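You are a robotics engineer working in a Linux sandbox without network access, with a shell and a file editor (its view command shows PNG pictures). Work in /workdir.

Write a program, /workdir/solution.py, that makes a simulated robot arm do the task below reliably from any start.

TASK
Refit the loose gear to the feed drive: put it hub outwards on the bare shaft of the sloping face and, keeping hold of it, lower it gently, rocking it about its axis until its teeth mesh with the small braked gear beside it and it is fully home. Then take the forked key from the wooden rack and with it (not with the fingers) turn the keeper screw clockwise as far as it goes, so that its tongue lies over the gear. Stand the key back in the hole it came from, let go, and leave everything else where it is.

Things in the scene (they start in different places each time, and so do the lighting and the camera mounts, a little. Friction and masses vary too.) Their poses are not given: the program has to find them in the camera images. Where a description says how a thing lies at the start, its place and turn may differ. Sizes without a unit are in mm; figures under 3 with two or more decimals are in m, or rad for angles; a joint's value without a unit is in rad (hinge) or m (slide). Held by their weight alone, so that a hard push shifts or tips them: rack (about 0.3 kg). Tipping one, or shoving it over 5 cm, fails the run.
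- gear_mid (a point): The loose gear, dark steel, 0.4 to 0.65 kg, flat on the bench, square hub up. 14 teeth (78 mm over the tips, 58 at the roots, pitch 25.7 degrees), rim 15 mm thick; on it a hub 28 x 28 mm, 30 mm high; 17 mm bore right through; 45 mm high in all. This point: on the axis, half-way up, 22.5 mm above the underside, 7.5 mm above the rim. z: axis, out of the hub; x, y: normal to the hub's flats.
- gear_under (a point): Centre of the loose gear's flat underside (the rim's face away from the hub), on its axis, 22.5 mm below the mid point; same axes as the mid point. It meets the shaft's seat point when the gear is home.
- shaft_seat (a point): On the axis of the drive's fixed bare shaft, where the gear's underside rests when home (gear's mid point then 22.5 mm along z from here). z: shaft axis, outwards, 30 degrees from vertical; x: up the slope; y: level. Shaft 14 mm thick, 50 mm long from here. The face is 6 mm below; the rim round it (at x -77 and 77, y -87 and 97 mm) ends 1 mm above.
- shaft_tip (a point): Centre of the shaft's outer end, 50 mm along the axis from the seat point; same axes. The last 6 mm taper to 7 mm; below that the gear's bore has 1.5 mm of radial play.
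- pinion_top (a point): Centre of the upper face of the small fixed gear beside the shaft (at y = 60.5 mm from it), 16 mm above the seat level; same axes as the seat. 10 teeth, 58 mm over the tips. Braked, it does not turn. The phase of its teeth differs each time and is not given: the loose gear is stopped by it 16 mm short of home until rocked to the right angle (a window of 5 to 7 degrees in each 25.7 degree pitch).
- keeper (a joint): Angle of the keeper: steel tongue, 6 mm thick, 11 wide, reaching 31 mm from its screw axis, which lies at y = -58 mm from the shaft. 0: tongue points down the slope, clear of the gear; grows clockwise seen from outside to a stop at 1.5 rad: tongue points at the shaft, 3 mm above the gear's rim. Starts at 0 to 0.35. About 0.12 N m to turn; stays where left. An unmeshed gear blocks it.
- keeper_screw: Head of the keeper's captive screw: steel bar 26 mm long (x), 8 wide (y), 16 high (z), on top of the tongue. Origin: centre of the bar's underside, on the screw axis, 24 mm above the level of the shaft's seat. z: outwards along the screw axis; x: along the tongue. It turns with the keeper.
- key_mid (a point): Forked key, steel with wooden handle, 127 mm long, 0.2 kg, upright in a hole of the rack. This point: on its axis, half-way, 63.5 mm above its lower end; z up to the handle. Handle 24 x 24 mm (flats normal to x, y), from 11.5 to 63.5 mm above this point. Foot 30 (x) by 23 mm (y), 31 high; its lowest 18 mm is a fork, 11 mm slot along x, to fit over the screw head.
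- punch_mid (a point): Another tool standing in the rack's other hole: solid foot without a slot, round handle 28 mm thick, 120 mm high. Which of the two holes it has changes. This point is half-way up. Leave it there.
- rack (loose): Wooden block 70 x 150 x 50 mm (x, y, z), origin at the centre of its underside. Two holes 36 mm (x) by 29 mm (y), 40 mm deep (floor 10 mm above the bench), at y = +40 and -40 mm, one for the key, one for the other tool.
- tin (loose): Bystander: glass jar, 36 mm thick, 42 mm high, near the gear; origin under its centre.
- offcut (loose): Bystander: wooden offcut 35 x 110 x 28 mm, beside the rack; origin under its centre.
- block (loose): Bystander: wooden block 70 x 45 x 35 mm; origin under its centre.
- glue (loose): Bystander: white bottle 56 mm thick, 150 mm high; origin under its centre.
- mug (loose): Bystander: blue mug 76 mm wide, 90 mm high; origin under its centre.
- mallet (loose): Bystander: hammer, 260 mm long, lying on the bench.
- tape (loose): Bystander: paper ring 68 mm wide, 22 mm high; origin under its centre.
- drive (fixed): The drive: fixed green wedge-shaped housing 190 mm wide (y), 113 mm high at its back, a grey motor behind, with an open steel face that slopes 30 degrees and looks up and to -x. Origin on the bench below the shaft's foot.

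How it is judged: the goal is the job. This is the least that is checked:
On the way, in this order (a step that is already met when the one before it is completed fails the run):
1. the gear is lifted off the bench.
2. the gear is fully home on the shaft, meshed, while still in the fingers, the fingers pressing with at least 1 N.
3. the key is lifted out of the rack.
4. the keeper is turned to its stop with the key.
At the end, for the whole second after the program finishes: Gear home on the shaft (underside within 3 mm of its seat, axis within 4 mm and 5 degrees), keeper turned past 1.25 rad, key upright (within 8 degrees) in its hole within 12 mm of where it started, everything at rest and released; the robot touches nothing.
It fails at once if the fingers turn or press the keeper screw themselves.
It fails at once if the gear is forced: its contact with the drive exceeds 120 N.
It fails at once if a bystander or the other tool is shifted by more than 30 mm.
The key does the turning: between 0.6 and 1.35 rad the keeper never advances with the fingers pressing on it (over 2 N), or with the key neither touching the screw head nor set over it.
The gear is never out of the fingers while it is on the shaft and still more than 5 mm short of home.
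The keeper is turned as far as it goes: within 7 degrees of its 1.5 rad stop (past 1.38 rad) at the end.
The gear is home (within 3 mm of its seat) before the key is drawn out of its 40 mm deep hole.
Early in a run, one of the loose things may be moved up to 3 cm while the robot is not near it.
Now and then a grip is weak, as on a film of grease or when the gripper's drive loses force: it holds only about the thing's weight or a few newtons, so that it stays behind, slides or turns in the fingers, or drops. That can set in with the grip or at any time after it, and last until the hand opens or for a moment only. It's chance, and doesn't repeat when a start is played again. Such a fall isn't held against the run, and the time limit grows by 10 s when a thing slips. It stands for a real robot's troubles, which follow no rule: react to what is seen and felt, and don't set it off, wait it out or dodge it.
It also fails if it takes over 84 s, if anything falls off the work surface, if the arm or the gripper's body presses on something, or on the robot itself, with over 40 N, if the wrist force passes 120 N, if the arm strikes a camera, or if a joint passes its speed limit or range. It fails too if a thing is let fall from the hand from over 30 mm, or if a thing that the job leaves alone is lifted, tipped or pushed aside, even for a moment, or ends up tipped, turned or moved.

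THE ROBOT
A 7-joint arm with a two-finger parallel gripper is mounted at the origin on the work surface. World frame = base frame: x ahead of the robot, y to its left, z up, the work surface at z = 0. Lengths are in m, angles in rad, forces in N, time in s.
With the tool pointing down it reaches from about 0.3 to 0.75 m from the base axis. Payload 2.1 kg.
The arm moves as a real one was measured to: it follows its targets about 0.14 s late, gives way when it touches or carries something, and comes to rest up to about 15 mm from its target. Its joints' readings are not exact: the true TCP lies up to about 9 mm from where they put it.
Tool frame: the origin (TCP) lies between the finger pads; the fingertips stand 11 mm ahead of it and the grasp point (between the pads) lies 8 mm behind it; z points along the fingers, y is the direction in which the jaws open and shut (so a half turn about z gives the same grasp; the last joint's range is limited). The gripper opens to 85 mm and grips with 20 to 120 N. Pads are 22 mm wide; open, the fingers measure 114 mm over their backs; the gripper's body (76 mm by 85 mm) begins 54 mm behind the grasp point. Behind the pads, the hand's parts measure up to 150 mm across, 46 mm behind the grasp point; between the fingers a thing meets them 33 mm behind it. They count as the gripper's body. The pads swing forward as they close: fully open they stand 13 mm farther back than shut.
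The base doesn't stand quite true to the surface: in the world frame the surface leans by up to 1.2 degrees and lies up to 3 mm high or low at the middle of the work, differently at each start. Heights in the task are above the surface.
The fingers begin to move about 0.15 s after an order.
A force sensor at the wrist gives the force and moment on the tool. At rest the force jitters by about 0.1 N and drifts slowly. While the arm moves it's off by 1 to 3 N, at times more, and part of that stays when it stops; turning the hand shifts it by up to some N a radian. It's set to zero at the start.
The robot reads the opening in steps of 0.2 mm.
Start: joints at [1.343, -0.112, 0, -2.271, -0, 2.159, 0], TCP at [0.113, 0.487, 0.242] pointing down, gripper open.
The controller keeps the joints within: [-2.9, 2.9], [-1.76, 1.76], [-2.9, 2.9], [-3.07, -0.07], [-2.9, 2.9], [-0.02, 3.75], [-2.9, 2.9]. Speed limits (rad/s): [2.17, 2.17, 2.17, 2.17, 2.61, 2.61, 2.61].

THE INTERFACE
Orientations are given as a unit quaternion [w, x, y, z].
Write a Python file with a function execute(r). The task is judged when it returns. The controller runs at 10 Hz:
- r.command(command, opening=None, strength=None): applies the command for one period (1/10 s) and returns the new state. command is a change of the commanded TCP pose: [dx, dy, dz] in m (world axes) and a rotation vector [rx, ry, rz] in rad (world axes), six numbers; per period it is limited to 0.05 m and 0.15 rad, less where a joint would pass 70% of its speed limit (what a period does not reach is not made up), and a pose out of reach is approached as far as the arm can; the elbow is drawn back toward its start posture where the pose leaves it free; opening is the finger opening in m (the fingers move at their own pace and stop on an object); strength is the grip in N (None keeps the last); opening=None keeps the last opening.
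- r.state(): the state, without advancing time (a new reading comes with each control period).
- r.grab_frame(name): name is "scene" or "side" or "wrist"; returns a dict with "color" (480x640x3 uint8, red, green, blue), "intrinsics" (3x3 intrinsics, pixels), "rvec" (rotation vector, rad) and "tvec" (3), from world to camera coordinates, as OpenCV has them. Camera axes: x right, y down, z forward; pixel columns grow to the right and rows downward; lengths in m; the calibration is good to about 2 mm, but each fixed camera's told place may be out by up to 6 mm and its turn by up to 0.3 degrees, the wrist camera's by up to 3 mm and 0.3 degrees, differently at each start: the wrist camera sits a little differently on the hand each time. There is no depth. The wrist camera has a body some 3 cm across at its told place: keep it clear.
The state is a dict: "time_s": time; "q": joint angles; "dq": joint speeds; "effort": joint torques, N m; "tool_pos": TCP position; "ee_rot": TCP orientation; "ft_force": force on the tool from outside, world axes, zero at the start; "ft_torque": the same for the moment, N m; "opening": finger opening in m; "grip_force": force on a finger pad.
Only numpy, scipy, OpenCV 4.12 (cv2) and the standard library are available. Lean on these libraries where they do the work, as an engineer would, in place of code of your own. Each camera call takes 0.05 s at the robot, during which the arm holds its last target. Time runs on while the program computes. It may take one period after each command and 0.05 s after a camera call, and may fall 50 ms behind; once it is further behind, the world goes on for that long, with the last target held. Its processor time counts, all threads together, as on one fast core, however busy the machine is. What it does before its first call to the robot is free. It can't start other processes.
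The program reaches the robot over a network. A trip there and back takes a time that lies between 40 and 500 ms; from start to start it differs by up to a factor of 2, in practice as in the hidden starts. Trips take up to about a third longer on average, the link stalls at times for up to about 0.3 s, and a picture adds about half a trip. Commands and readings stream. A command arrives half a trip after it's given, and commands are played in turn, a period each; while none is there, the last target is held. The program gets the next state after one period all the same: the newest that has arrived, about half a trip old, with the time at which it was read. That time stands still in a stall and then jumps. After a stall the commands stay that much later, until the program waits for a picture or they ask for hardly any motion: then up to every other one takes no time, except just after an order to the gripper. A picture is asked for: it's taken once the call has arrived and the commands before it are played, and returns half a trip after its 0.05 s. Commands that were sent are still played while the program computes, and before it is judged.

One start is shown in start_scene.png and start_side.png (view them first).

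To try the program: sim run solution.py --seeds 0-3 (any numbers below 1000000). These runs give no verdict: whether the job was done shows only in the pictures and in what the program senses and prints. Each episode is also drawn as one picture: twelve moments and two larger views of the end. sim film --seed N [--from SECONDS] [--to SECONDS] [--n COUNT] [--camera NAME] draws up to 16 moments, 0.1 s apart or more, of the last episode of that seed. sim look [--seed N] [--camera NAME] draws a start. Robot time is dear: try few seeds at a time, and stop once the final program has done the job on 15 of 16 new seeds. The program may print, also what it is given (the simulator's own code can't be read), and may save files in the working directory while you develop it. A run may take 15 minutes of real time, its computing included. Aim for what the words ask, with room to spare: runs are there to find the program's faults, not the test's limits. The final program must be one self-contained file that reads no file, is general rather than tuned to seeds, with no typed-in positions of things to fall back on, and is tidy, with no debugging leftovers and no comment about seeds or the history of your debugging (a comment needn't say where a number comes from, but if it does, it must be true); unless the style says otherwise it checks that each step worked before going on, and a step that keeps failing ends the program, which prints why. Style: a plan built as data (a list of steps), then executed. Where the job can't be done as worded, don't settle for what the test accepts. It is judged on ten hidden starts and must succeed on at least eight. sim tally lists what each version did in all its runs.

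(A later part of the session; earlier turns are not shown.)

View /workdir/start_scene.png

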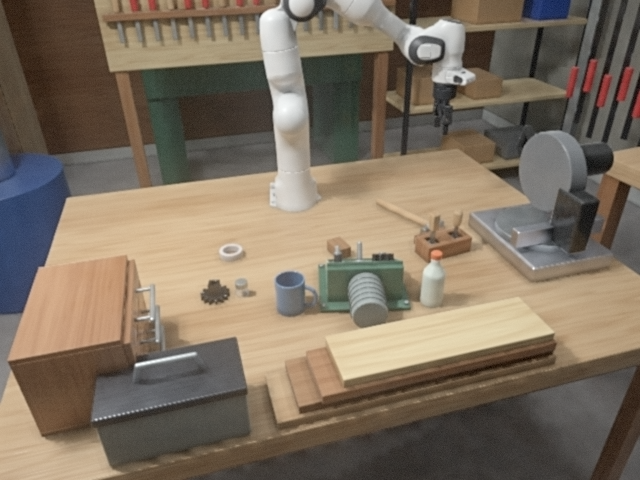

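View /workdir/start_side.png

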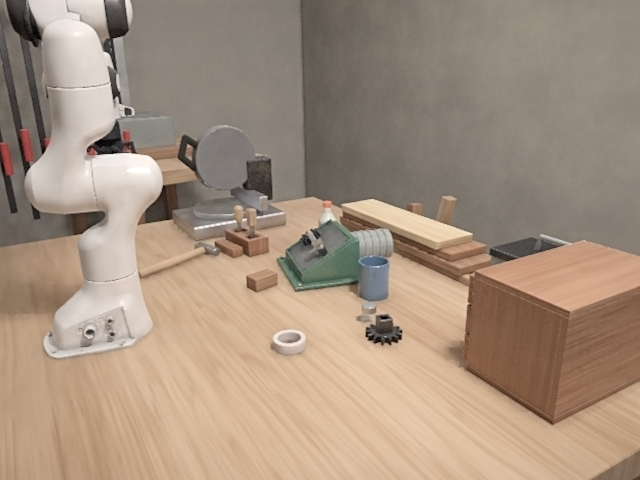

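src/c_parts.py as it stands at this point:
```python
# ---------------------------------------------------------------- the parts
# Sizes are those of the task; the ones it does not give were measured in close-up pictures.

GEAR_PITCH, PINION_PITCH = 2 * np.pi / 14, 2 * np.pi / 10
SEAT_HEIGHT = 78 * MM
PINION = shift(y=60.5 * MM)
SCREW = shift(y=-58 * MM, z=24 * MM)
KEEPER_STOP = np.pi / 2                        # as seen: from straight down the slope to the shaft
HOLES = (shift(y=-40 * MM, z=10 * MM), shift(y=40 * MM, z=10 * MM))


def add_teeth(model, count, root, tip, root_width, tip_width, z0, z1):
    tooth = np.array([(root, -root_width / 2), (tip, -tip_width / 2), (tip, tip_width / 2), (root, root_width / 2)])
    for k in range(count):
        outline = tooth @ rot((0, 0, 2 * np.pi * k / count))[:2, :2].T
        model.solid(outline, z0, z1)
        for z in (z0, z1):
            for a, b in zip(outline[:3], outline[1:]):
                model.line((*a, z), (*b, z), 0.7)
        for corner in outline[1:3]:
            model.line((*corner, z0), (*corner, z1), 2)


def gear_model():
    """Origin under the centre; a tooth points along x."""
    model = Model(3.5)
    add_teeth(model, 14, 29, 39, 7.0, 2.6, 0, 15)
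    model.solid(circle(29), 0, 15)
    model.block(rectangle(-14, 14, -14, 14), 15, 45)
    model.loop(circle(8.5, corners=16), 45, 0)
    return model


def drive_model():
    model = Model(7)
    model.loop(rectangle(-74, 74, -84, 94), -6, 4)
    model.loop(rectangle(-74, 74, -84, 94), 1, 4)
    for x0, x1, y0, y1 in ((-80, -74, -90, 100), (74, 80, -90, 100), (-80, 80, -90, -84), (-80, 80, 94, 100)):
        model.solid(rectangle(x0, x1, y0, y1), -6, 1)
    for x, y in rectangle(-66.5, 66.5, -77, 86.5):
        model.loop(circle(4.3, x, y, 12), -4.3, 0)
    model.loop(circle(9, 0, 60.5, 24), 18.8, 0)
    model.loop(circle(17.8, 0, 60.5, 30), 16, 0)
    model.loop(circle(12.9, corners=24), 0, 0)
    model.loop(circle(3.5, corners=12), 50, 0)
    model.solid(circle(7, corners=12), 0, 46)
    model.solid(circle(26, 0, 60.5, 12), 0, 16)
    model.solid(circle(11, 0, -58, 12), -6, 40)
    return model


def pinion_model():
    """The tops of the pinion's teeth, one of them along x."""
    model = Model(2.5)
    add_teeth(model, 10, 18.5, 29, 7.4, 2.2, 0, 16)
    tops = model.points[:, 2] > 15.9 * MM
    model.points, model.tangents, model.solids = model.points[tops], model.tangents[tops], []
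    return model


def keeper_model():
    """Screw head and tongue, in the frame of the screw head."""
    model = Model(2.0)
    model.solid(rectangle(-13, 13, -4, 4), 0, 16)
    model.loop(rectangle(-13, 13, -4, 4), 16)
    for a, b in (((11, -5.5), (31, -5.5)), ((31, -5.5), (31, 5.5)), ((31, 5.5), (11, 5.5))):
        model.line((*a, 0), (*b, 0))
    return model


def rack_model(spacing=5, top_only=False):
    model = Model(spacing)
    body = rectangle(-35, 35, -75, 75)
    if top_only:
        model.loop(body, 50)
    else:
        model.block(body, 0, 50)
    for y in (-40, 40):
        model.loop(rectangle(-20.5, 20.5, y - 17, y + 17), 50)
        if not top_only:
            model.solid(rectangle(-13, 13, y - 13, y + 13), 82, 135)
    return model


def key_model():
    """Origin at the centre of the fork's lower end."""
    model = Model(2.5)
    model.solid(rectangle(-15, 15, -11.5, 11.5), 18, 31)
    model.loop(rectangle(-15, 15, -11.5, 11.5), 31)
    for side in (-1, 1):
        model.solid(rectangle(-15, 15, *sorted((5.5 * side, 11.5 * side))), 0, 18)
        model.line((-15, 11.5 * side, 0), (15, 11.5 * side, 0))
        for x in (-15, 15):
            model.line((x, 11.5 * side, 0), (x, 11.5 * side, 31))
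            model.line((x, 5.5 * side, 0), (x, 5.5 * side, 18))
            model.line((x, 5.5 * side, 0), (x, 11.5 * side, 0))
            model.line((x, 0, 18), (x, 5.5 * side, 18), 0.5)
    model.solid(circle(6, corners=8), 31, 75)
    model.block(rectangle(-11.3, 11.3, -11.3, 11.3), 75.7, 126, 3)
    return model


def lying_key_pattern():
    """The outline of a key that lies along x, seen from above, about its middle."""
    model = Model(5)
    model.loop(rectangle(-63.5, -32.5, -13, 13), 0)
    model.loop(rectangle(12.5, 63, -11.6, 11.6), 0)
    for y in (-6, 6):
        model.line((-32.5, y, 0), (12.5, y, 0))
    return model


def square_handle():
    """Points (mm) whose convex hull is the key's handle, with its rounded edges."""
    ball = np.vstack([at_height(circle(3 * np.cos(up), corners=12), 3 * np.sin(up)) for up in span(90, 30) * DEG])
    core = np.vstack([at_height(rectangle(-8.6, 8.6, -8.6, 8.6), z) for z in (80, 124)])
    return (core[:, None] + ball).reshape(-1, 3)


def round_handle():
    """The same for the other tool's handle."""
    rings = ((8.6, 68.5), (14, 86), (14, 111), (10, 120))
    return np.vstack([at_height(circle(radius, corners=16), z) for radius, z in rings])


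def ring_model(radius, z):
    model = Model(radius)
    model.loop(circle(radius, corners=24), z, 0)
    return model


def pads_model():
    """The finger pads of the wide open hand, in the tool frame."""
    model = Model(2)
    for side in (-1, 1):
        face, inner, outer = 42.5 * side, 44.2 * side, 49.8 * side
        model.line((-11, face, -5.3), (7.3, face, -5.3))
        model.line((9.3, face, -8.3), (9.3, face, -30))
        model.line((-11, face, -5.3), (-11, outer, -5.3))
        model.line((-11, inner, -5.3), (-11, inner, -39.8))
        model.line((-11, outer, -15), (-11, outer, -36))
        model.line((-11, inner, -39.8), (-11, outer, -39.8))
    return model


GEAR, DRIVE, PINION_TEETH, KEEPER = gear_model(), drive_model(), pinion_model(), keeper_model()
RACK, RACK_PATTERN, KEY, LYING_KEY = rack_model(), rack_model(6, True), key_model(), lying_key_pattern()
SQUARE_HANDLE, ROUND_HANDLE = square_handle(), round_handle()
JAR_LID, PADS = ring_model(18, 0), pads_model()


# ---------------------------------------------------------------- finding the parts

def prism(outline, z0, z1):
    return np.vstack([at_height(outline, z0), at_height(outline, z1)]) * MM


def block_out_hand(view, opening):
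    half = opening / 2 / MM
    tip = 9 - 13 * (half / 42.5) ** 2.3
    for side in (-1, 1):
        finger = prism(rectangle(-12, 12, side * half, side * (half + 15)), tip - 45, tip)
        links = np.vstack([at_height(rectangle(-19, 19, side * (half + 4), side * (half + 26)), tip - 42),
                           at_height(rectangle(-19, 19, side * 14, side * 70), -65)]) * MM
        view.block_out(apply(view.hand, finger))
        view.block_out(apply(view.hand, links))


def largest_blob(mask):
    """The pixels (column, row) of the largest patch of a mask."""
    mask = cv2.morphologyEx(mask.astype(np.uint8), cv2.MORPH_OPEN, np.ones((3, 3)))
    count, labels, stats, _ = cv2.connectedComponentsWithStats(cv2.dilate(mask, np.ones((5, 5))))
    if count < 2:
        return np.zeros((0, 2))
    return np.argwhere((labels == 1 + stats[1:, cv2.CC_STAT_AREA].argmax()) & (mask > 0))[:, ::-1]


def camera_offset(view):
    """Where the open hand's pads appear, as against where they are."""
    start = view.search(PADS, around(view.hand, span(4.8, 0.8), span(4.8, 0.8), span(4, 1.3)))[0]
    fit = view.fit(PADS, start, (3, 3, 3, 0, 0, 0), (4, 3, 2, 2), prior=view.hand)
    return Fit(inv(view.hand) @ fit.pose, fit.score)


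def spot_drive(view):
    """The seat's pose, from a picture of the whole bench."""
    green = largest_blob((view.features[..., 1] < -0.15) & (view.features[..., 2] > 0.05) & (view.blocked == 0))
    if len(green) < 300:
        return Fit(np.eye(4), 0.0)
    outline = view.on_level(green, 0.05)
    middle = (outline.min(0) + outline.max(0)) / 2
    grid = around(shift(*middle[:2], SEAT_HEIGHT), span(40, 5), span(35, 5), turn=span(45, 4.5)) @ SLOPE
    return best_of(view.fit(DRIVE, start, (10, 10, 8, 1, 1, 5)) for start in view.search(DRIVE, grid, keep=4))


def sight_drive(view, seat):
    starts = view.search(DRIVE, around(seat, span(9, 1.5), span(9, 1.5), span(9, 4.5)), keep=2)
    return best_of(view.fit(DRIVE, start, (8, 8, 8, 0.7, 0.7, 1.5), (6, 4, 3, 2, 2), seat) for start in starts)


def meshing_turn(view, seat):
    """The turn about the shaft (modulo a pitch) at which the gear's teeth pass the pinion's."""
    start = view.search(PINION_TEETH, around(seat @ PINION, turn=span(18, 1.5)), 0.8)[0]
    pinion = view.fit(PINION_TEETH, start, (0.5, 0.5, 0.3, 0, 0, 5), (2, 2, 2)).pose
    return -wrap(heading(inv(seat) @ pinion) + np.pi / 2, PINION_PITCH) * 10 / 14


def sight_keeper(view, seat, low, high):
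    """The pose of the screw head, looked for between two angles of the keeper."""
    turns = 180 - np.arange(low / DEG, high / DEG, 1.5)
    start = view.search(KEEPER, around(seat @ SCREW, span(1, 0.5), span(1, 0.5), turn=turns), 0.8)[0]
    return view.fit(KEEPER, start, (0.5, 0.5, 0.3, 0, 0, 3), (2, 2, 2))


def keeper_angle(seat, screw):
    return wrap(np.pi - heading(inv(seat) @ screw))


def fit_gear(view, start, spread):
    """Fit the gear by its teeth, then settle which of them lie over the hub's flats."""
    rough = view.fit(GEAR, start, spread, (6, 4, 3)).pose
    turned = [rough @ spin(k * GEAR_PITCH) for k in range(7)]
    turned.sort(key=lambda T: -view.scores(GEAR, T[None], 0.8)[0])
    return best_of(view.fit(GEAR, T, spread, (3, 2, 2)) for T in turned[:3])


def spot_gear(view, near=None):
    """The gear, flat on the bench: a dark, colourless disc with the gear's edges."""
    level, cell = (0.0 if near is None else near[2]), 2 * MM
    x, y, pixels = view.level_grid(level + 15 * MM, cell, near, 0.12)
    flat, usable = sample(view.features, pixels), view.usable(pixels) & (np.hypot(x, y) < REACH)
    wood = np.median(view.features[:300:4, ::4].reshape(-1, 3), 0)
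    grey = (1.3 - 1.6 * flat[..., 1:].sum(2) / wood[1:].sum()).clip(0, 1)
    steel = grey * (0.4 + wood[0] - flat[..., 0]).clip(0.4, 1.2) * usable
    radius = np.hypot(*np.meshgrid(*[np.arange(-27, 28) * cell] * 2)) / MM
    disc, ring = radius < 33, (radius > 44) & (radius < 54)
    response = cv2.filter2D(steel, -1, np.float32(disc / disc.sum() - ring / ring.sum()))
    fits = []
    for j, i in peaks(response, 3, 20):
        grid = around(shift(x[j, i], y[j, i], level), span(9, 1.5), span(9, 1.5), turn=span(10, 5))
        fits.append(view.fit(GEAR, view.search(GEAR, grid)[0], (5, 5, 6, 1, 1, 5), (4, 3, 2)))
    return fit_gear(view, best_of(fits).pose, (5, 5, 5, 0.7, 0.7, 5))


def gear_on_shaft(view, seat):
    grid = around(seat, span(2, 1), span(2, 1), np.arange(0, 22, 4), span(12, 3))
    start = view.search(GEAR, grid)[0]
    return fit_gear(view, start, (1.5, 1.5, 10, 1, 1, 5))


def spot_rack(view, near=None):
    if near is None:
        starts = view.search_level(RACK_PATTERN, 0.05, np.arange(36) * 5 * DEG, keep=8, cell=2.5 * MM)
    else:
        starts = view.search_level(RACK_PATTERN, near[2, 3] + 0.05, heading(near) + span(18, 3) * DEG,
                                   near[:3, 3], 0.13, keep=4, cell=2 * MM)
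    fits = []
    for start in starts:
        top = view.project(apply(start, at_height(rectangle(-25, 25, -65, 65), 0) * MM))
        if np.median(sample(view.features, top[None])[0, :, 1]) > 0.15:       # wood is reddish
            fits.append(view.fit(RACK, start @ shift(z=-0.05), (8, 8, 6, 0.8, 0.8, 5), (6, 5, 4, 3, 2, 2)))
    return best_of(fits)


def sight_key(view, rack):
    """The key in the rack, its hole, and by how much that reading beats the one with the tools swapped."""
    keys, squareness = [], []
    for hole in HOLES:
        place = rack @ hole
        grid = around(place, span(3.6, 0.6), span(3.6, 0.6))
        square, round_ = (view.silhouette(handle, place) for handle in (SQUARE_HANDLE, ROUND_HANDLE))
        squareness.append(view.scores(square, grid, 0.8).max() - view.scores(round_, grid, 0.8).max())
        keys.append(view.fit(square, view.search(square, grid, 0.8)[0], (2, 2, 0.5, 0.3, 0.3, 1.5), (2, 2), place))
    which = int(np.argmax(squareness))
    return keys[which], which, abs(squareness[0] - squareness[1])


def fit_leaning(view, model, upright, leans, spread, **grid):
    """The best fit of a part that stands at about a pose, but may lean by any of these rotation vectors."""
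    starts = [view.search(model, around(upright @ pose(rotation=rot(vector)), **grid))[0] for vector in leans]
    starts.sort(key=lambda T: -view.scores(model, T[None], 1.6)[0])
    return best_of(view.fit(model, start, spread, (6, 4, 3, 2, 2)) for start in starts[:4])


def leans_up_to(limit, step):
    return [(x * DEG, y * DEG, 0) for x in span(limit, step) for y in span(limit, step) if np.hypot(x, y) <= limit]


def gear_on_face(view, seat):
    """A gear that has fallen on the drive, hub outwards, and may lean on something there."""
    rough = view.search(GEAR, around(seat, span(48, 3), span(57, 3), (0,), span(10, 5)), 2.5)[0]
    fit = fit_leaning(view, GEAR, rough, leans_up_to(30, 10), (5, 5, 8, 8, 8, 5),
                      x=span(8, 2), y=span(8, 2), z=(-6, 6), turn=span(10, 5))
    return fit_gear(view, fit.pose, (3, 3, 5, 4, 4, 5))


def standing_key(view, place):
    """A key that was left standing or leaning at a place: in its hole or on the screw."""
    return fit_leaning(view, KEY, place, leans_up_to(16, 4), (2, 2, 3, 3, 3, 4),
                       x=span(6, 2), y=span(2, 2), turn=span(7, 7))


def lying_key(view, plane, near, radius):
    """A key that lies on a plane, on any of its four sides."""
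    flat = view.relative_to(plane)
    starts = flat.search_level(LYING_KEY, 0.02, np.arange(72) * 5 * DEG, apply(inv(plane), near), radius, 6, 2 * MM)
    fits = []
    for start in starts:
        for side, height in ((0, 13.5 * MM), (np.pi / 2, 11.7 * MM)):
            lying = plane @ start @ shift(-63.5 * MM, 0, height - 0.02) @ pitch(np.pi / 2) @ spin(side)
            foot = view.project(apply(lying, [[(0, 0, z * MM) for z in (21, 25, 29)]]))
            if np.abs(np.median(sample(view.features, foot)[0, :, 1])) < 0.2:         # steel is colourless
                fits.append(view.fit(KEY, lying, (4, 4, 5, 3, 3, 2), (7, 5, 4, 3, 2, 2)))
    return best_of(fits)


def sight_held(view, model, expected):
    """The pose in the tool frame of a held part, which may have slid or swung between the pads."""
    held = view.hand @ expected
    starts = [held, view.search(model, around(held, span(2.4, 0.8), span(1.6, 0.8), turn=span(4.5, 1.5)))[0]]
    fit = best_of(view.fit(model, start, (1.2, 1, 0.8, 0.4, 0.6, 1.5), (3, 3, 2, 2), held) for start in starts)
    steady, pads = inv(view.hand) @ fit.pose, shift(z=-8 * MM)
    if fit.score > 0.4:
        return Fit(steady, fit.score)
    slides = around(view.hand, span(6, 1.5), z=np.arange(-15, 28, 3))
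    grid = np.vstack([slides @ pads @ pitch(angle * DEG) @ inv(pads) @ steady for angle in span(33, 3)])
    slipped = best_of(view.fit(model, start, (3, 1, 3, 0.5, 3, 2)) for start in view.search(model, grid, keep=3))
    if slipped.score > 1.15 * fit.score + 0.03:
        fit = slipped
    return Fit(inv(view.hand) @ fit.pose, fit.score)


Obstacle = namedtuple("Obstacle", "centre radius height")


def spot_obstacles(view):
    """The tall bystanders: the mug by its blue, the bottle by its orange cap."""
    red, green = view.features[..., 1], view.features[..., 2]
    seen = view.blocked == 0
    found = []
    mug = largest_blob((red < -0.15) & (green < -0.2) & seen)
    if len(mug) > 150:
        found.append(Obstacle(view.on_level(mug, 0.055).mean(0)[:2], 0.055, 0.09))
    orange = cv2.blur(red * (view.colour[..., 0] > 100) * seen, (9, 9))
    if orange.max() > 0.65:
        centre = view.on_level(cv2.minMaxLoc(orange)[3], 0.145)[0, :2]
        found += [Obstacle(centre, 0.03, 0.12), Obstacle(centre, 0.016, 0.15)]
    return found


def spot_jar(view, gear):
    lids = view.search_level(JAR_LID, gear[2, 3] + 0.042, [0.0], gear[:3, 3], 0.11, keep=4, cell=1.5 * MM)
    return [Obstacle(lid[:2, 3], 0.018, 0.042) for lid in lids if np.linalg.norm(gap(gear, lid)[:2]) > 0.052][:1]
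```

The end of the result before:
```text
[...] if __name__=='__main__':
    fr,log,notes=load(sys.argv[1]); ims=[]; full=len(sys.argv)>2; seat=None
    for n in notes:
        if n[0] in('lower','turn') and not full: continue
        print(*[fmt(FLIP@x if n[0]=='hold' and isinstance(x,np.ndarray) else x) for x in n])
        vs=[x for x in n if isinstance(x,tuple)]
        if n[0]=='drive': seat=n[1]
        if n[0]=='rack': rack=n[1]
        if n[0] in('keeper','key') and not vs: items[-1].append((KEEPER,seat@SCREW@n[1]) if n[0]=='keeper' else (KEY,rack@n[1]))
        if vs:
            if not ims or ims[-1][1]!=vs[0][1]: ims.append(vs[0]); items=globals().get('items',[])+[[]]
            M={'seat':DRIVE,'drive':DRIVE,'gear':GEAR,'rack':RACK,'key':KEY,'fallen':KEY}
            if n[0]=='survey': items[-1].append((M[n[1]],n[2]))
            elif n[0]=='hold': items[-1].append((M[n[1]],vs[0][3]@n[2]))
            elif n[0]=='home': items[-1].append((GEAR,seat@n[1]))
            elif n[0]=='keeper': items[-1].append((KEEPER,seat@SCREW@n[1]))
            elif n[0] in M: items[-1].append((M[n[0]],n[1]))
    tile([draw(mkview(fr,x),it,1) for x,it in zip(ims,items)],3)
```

```bash
cd /workdir && cat dev.py t3.py t4.py; cat last.txt; sim tally
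```

View /workdir/m2.png

View /workdir/start_scene.png

```text
import pickle,glob,os,time
os.environ['OMP_NUM_THREADS']='1'; os.environ['OPENBLAS_NUM_THREADS']='1'
for _f in sorted(glob.glob('src/[a-c]_*.py')): exec(open(_f).read())
np.set_printoptions(linewidth=220,suppress=True,precision=2)
def hand_of(s): return pose(s['tool_pos'],Rotation.from_quat(np.roll(s['ee_rot'],-1)).as_matrix())
def cam_of(f): return inv(pose(np.ravel(f['tvec']),rot(np.ravel(f['rvec']))))
def view(x): n,f,s=x; return View(f['color'],f['intrinsics'],cam_of(f),hand_of(s))
def draw(v,items,scale=2,crop=None,gamma=.8):
    im=(255*(v.colour[...,::-1]/255)**gamma).astype('u1'); im=cv2.resize(im,None,fx=scale,fy=scale,interpolation=cv2.INTER_CUBIC)
    allp=[]
    for (m,T),c in zip(items,[(0,0,255),(255,0,255),(255,255,0),(0,255,255),(0,255,0),(255,0,0)]):
        p,t=v.visible_edges(m,T); px=v.project(apply(T,p)); ok=v.usable(px); allp.append(px[ok])
        for q in px[ok]: cv2.circle(im,tuple(np.rint(((q+.5)*scale-.5)*8).astype(int).tolist()),8,c,-1,cv2.LINE_AA,3)
    if crop:
        a=np.vstack(allp); c=(a.min(0)+a.max(0))/2*scale if len(a) else np.array([320,240])*scale; im=cv2.getRectSubPix(im,crop,tuple(np.rint(c).astype(float)))
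    return im
def tile(ims,n,name='m.png'):
    ims=ims+[ims[0]*0]*(-len(ims)%n); cv2.imwrite(name,np.vstack([np.hstack(ims[i:i+n]) for i in range(0,len(ims),n)]))
def show(T): return np.r_[T[:3,3]*1e3,rotvec(T[:3,:3])/DEG]
from armmodel import *
import pickle
np.set_printoptions(linewidth=200,suppress=True,precision=3)
X=[];Yv=[];Jn=[];S=[]
for s in (1,3,4,8,9,11,21,23,25):
    fr,log,notes=pickle.load(open(f'data/s{s}.pkl','rb'))
    for i in range(2,len(log)-1):
        st=log[i][2]; dq=np.array(st['dq']); a=log[i+1][2];b=log[i-1][2]; dt=a['time_s']-b['time_s']
        if not .15<dt<.25 or np.abs(a['dq']-b['dq']).max()/dt>.5: continue
        v=(a['q']-b['q'])/dt; F=frames(st['q']); J=jac(F,tcp(F)); Js=jac(F,F[-1,:3,3]+.107*F[-1,:3,2])
        if np.linalg.norm(st['ft_force'])>7: continue
        G=[jac(F,F[k,:3,3]+F[k,:3,:3]@c,k+1)[2] for k in range(1,7) for c in np.vstack([np.zeros(3),np.eye(3)])]
        w=(5 if st['opening']>.025 else 1.9) if st['grip_force']>50 else 0
        for j in range(7):
            if abs(v[j])>.025 and v[j]*dq[j]>0 and abs(v[j])<.4:
                e=np.eye(7)[j]; sg=np.sign(v[j]); X.append(np.r_[e*sg,e*v[j],e*sg*abs(st['effort'][j])*(j in(1,3,5)),e,[g[j] for g in G],J[2,j]*w]); Yv.append(st['effort'][j]); Jn.append(j);S.append(s)
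X=np.array(X);Yv=np.array(Yv);Jn=np.array(Jn);S=np.array(S)
c=np.linalg.lstsq(X,Yv,rcond=1e-7)[0]; r=Yv-X@c
print(c[:28].reshape(4,7),c[-1]); print([ (np.sum(Jn==j),r[Jn==j].std().round(2)) for j in range(7)])
for s in np.unique(S): print(s,np.array([(r*X[:,j])[(S==s)&(Jn==j)].mean() for j in range(7)]))
exec(open('rep.py').read().split("if __name__")[0]); exec(open('src/d_arm.py').read())
fr,log,notes=load(22); seat=[n[1] for n in notes if n[0]=='drive'][0]
for c,k,st in log:
    if 28<st['time_s']<35: print('%.1f'%st['time_s'],st['q'],show(inv(seat)@hand_of(st)@FLIP))
st=[l[2] for l in log if l[2]['time_s']>28.3][0]; q=st['q']; T=hand_of(st); home=seat@shift(z=.03)@FLIP; goal=home@shift(.04,0,-.08)
up=lambda T:shift(z=max(0,.205-T[2,3]))@T
for roll in (0,-.5,.5,-.8,.8):
    w=[up(T),moved(up(goal),np.r_[0,0,.015,roll*seat[:3,0]]),goal]; p=route(T,w,q[6]); p2=p+[goal]*10+route(goal,[home@shift(z=-.06),home],0,.25); j=joint_path(q,p2); print(roll,j[len(p)],j[-1])
seed 24: ran (57.77 s, 3.49 s of it while the program computed)
  peaks (forces smoothed over 0.04 s; joint_speed as a share of its limit): {'wrist_N': 7.28, 'joint_speed': 0.73}
  printed:
      3.0 s  survey the bench: done
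      6.1 s  find the gear: done
      9.6 s  grasp the gear: done
     11.4 s  lift the gear: done
     16.2 s  sight the shaft: done
     23.0 s  mesh the gear: done
     25.2 s  release the gear: done
     27.9 s  find the key: done
     30.8 s  grasp the key: done
     32.6 s  lift the key: done
      0.0 s HARNESS drop in sight the screw
     35.9 s  sight the screw: the key slipped out of the fingers
     37.3 s  look for the fallen key: cannot see the key
     38.6 s  look for the fallen key: done
     44.7 s  sight the fallen key: done
     49.8 s  grasp the key: the fingers have no firm grip on the key's flats
     56.1 s  look for the fallen key: cannot see the key
    giving up: the step 'look for the fallen key' keeps failing
    SAVED data/run_22111580.pkl
seed 24 drawn, picture: /workdir/pics/film_35_24.png
1 run
version 1, ex1.py: 1 runs, on seeds 1; peak wrist force 2 N, highest fall 0 mm, largest shift of a thing to be left alone 0 mm
version 2, ex2.py: 12 runs, on seeds 0-11; peak wrist force 4 N, highest fall 0 mm, largest shift of a thing to be left alone 0 mm
version 3, ex3.py: 1 runs, on seeds 1; peak wrist force 18 N, highest fall 0 mm, largest shift of a thing to be left alone 411 mm
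version 4, ex4.py: 1 runs, on seeds 6; peak wrist force 4 N, highest fall 0 mm, largest shift of a thing to be left alone 0 mm
version 5, dbg.py: 1 runs, on seeds 1; peak wrist force 14 N, highest fall 0 mm, largest shift of a thing to be left alone 2 mm
version 6, dbg.py: 5 runs, on seeds 3-4,8-9,11; peak wrist force 22 N, highest fall 0 mm, largest shift of a thing to be left alone 2 mm
version 7, dbg.py: 8 runs, on seeds 8,11,20-25; peak wrist force 66 N, highest fall 0 mm, largest shift of a thing to be left alone 3 mm
version 8, dbg.py: 3 runs, on seeds 11,22,25; peak wrist force 38 N, highest fall 0 mm, largest shift of a thing to be left alone 1 mm
version 9, dbg.py: 1 runs, on seeds 22; peak wrist force 22 N, highest fall 1 mm, largest shift of a thing to be left alone 1 mm
version 10, dbg.py: 1 runs, on seeds 20; peak wrist force 17 N, highest fall 130 mm, largest shift of a thing to be left alone 2 mm
version 11, dbg.py: 1 runs, on seeds 24; peak wrist force 7 N, highest fall 86 mm, largest shift of a thing to be left alone 280 mm
The program as it stands hasn't run.
```

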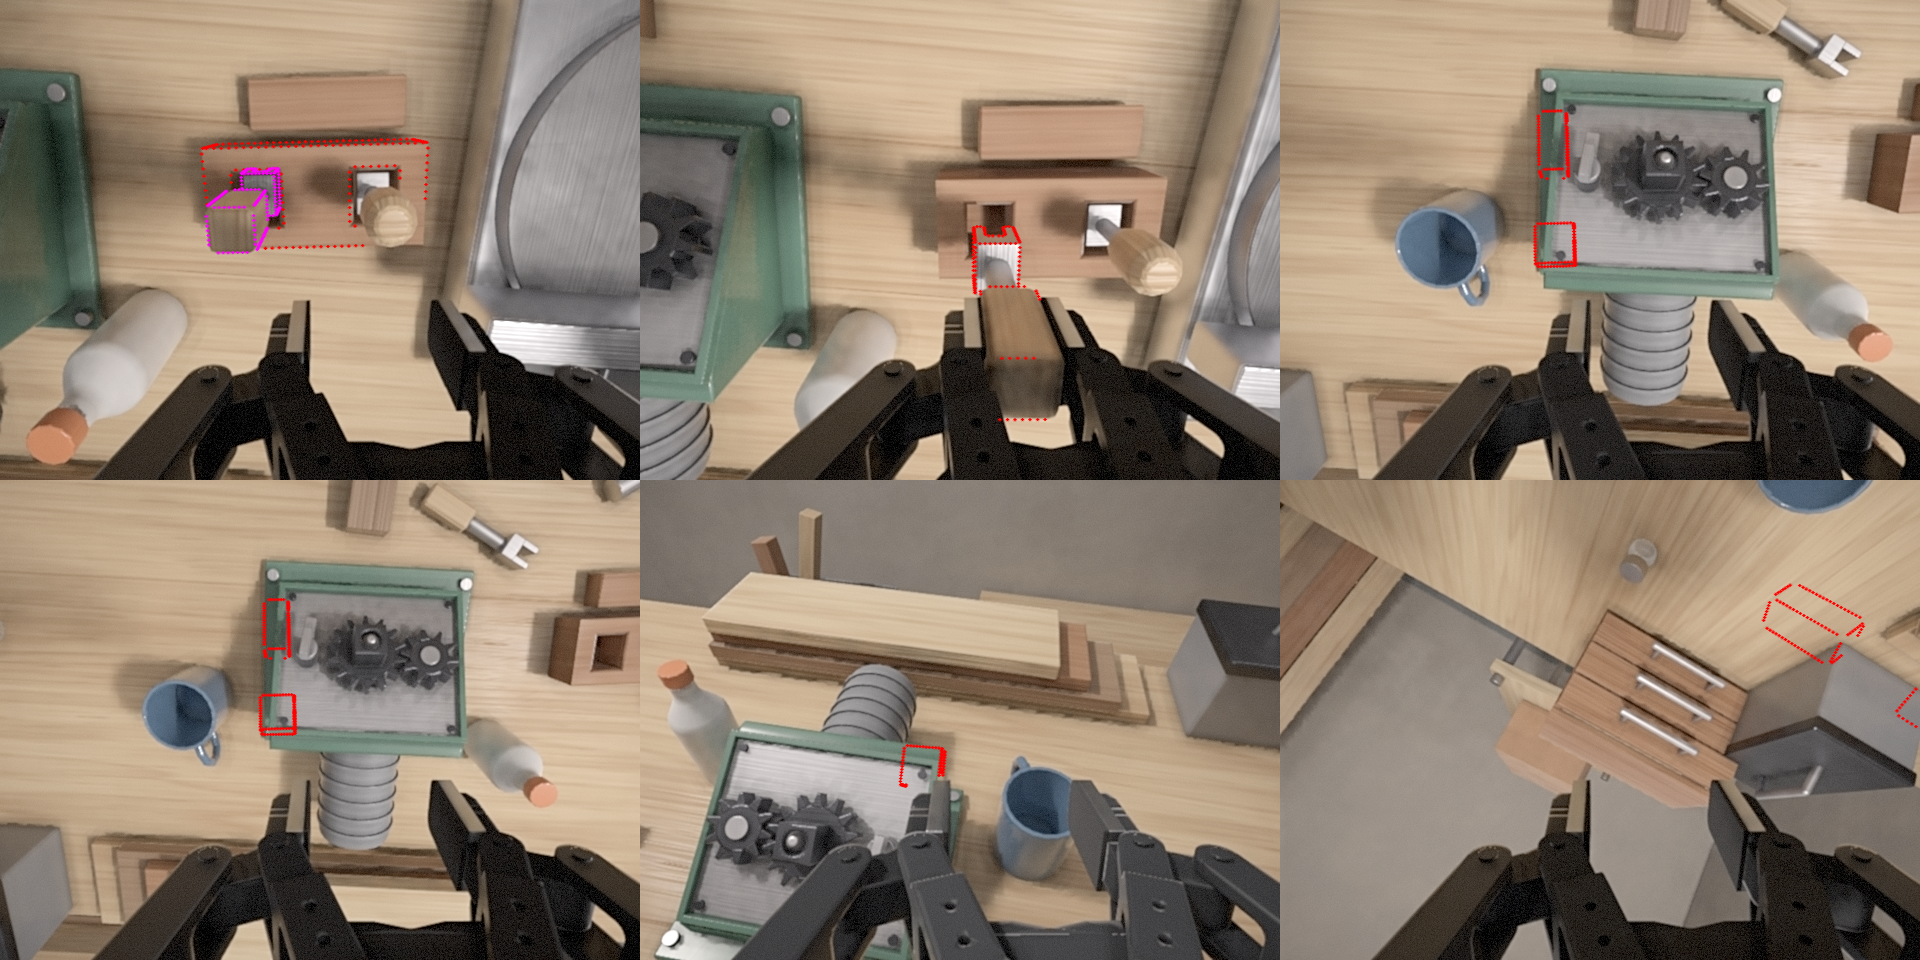

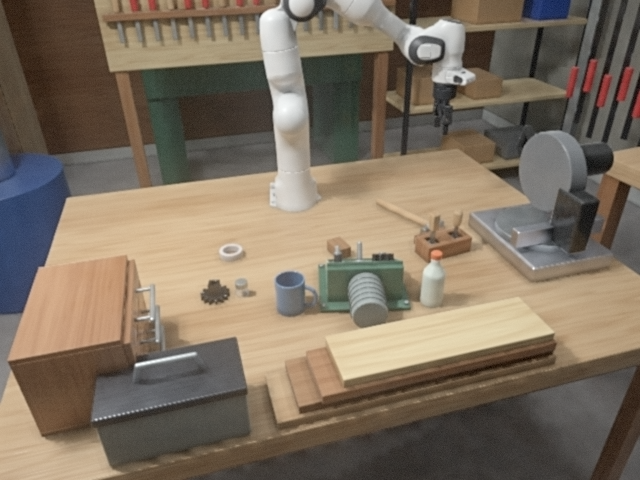

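```bash
cd /workdir && python3 - <<'P'
import re
p='src/c_parts.py'; s=open(p).read()
old=s[s.index('def lying_key(view'):s.index('def sight_held')]
new='''def looks_like_key(view, T):
    """Whether the picture has colourless steel along the key's shank and foot, and wood on its handle."""
    steel, wood = (sample(view.features, view.project(apply(T, [[(0, 0, z * MM) for z in heights]])))[0]
                   for heights in (range(22, 72, 5), range(85, 120, 5)))
    return np.percentile(np.abs(steel[:, 1:]).max(1), 70) < 0.22 and np.median(wood[:, 2]) > 0.3


def fit_lying_key(view, start):
    shank = prism(circle(6, corners=16), 33, 74) / MM
    model, outline = copy.copy(KEY), view.silhouette(shank, start)
    sides = np.abs(outline.tangents[:, 2]) > 0.9
    model.points = np.vstack([KEY.points, outline.points[sides] * (1.06, 1.06, 1)])
    model.tangents = np.vstack([KEY.tangents, outline.tangents[sides]])
    return view.fit(model, start, (4, 4, 5, 3, 3, 2), (7, 5, 4, 3, 2, 2))


def lying_key(view, plane, near=None, radius=None):
    """A key that lies on a plane, on any of its four sides: round a point, or anywhere in the picture."""
    near = None if near is None else apply(inv(plane), near)
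    starts = view.relative_to(plane).search_level(LYING_KEY, 0.02, np.arange(60) * 6 * DEG, near, radius, 20)
    keys = [plane @ start @ shift(-63.5 * MM, 0, height - 0.02) @ pitch(np.pi / 2) @ spin(side)
            for start in starts for side, height in ((0, 13.5 * MM), (np.pi / 2, 11.7 * MM))]
    return best_of(fit_lying_key(view, key) for key in keys if looks_like_key(view, key))


'''
s=s.replace(old,new); open(p,'w').write(s)
P
cat > t5.py <<'P'
exec(open('rep.py').read().split("if __name__")[0])
fr,log,notes=load(24)
rack=[n[1] for n in notes if n[0]=='rack'][0]; seat=[n[1] for n in notes if n[0]=='drive'][0]
ims=[]
vs={x[1]:x for n in notes for x in n if isinstance(x,tuple)}
for k in (1,9,10):
    v=mkview(fr,vs[k])
    t=time.time(); f=lying_key(v,shift(z=rack[2,3])); t1=time.time()-t
    g=lying_key(v,seat@shift(z=-.006),seat[:3,3],.12); g2=lying_key(v,seat@shift(z=.012),seat[:3,3],.12)
    print(k,show(f.pose),f.score,t1,g.score,g2.score,time.time()-t)
    if f.score:
        print(sample(v.features, v.project(apply(f.pose, [[(0, 0, z * MM) for z in range(2,127,8)]])))[0].T)
    ims.append(draw(v,[(KEY,f.pose)],2,(700,500)))
tile(ims,3)
P
python3 t5.py
```

View /workdir/m.png

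```text
1 [0. 0. 0. 0. 0. 0.] 0.0 0.5439276695251465 0.0 0.0 0.6596155166625977
9 [0. 0. 0. 0. 0. 0.] 0.0 0.18382787704467773 0.0 0.0 0.3067972660064697
10 [441.23 243.19  21.51  91.04  52.59 -84.6 ] 0.4690279914445092 0.24056100845336914 0.0 0.0 0.36313509941101074
[[5.11 5.02 5.51 5.14 5.07 5.04 5.06 5.03 4.97 5.18 5.23 5.22 5.22 5.22 5.21 5.19]
 [0.19 0.16 0.06 0.07 0.08 0.09 0.09 0.09 0.1  0.23 0.27 0.28 0.28 0.28 0.28 0.28]
 [0.18 0.11 0.   0.01 0.04 0.04 0.04 0.04 0.05 0.27 0.37 0.37 0.37 0.37 0.37 0.36]]
```

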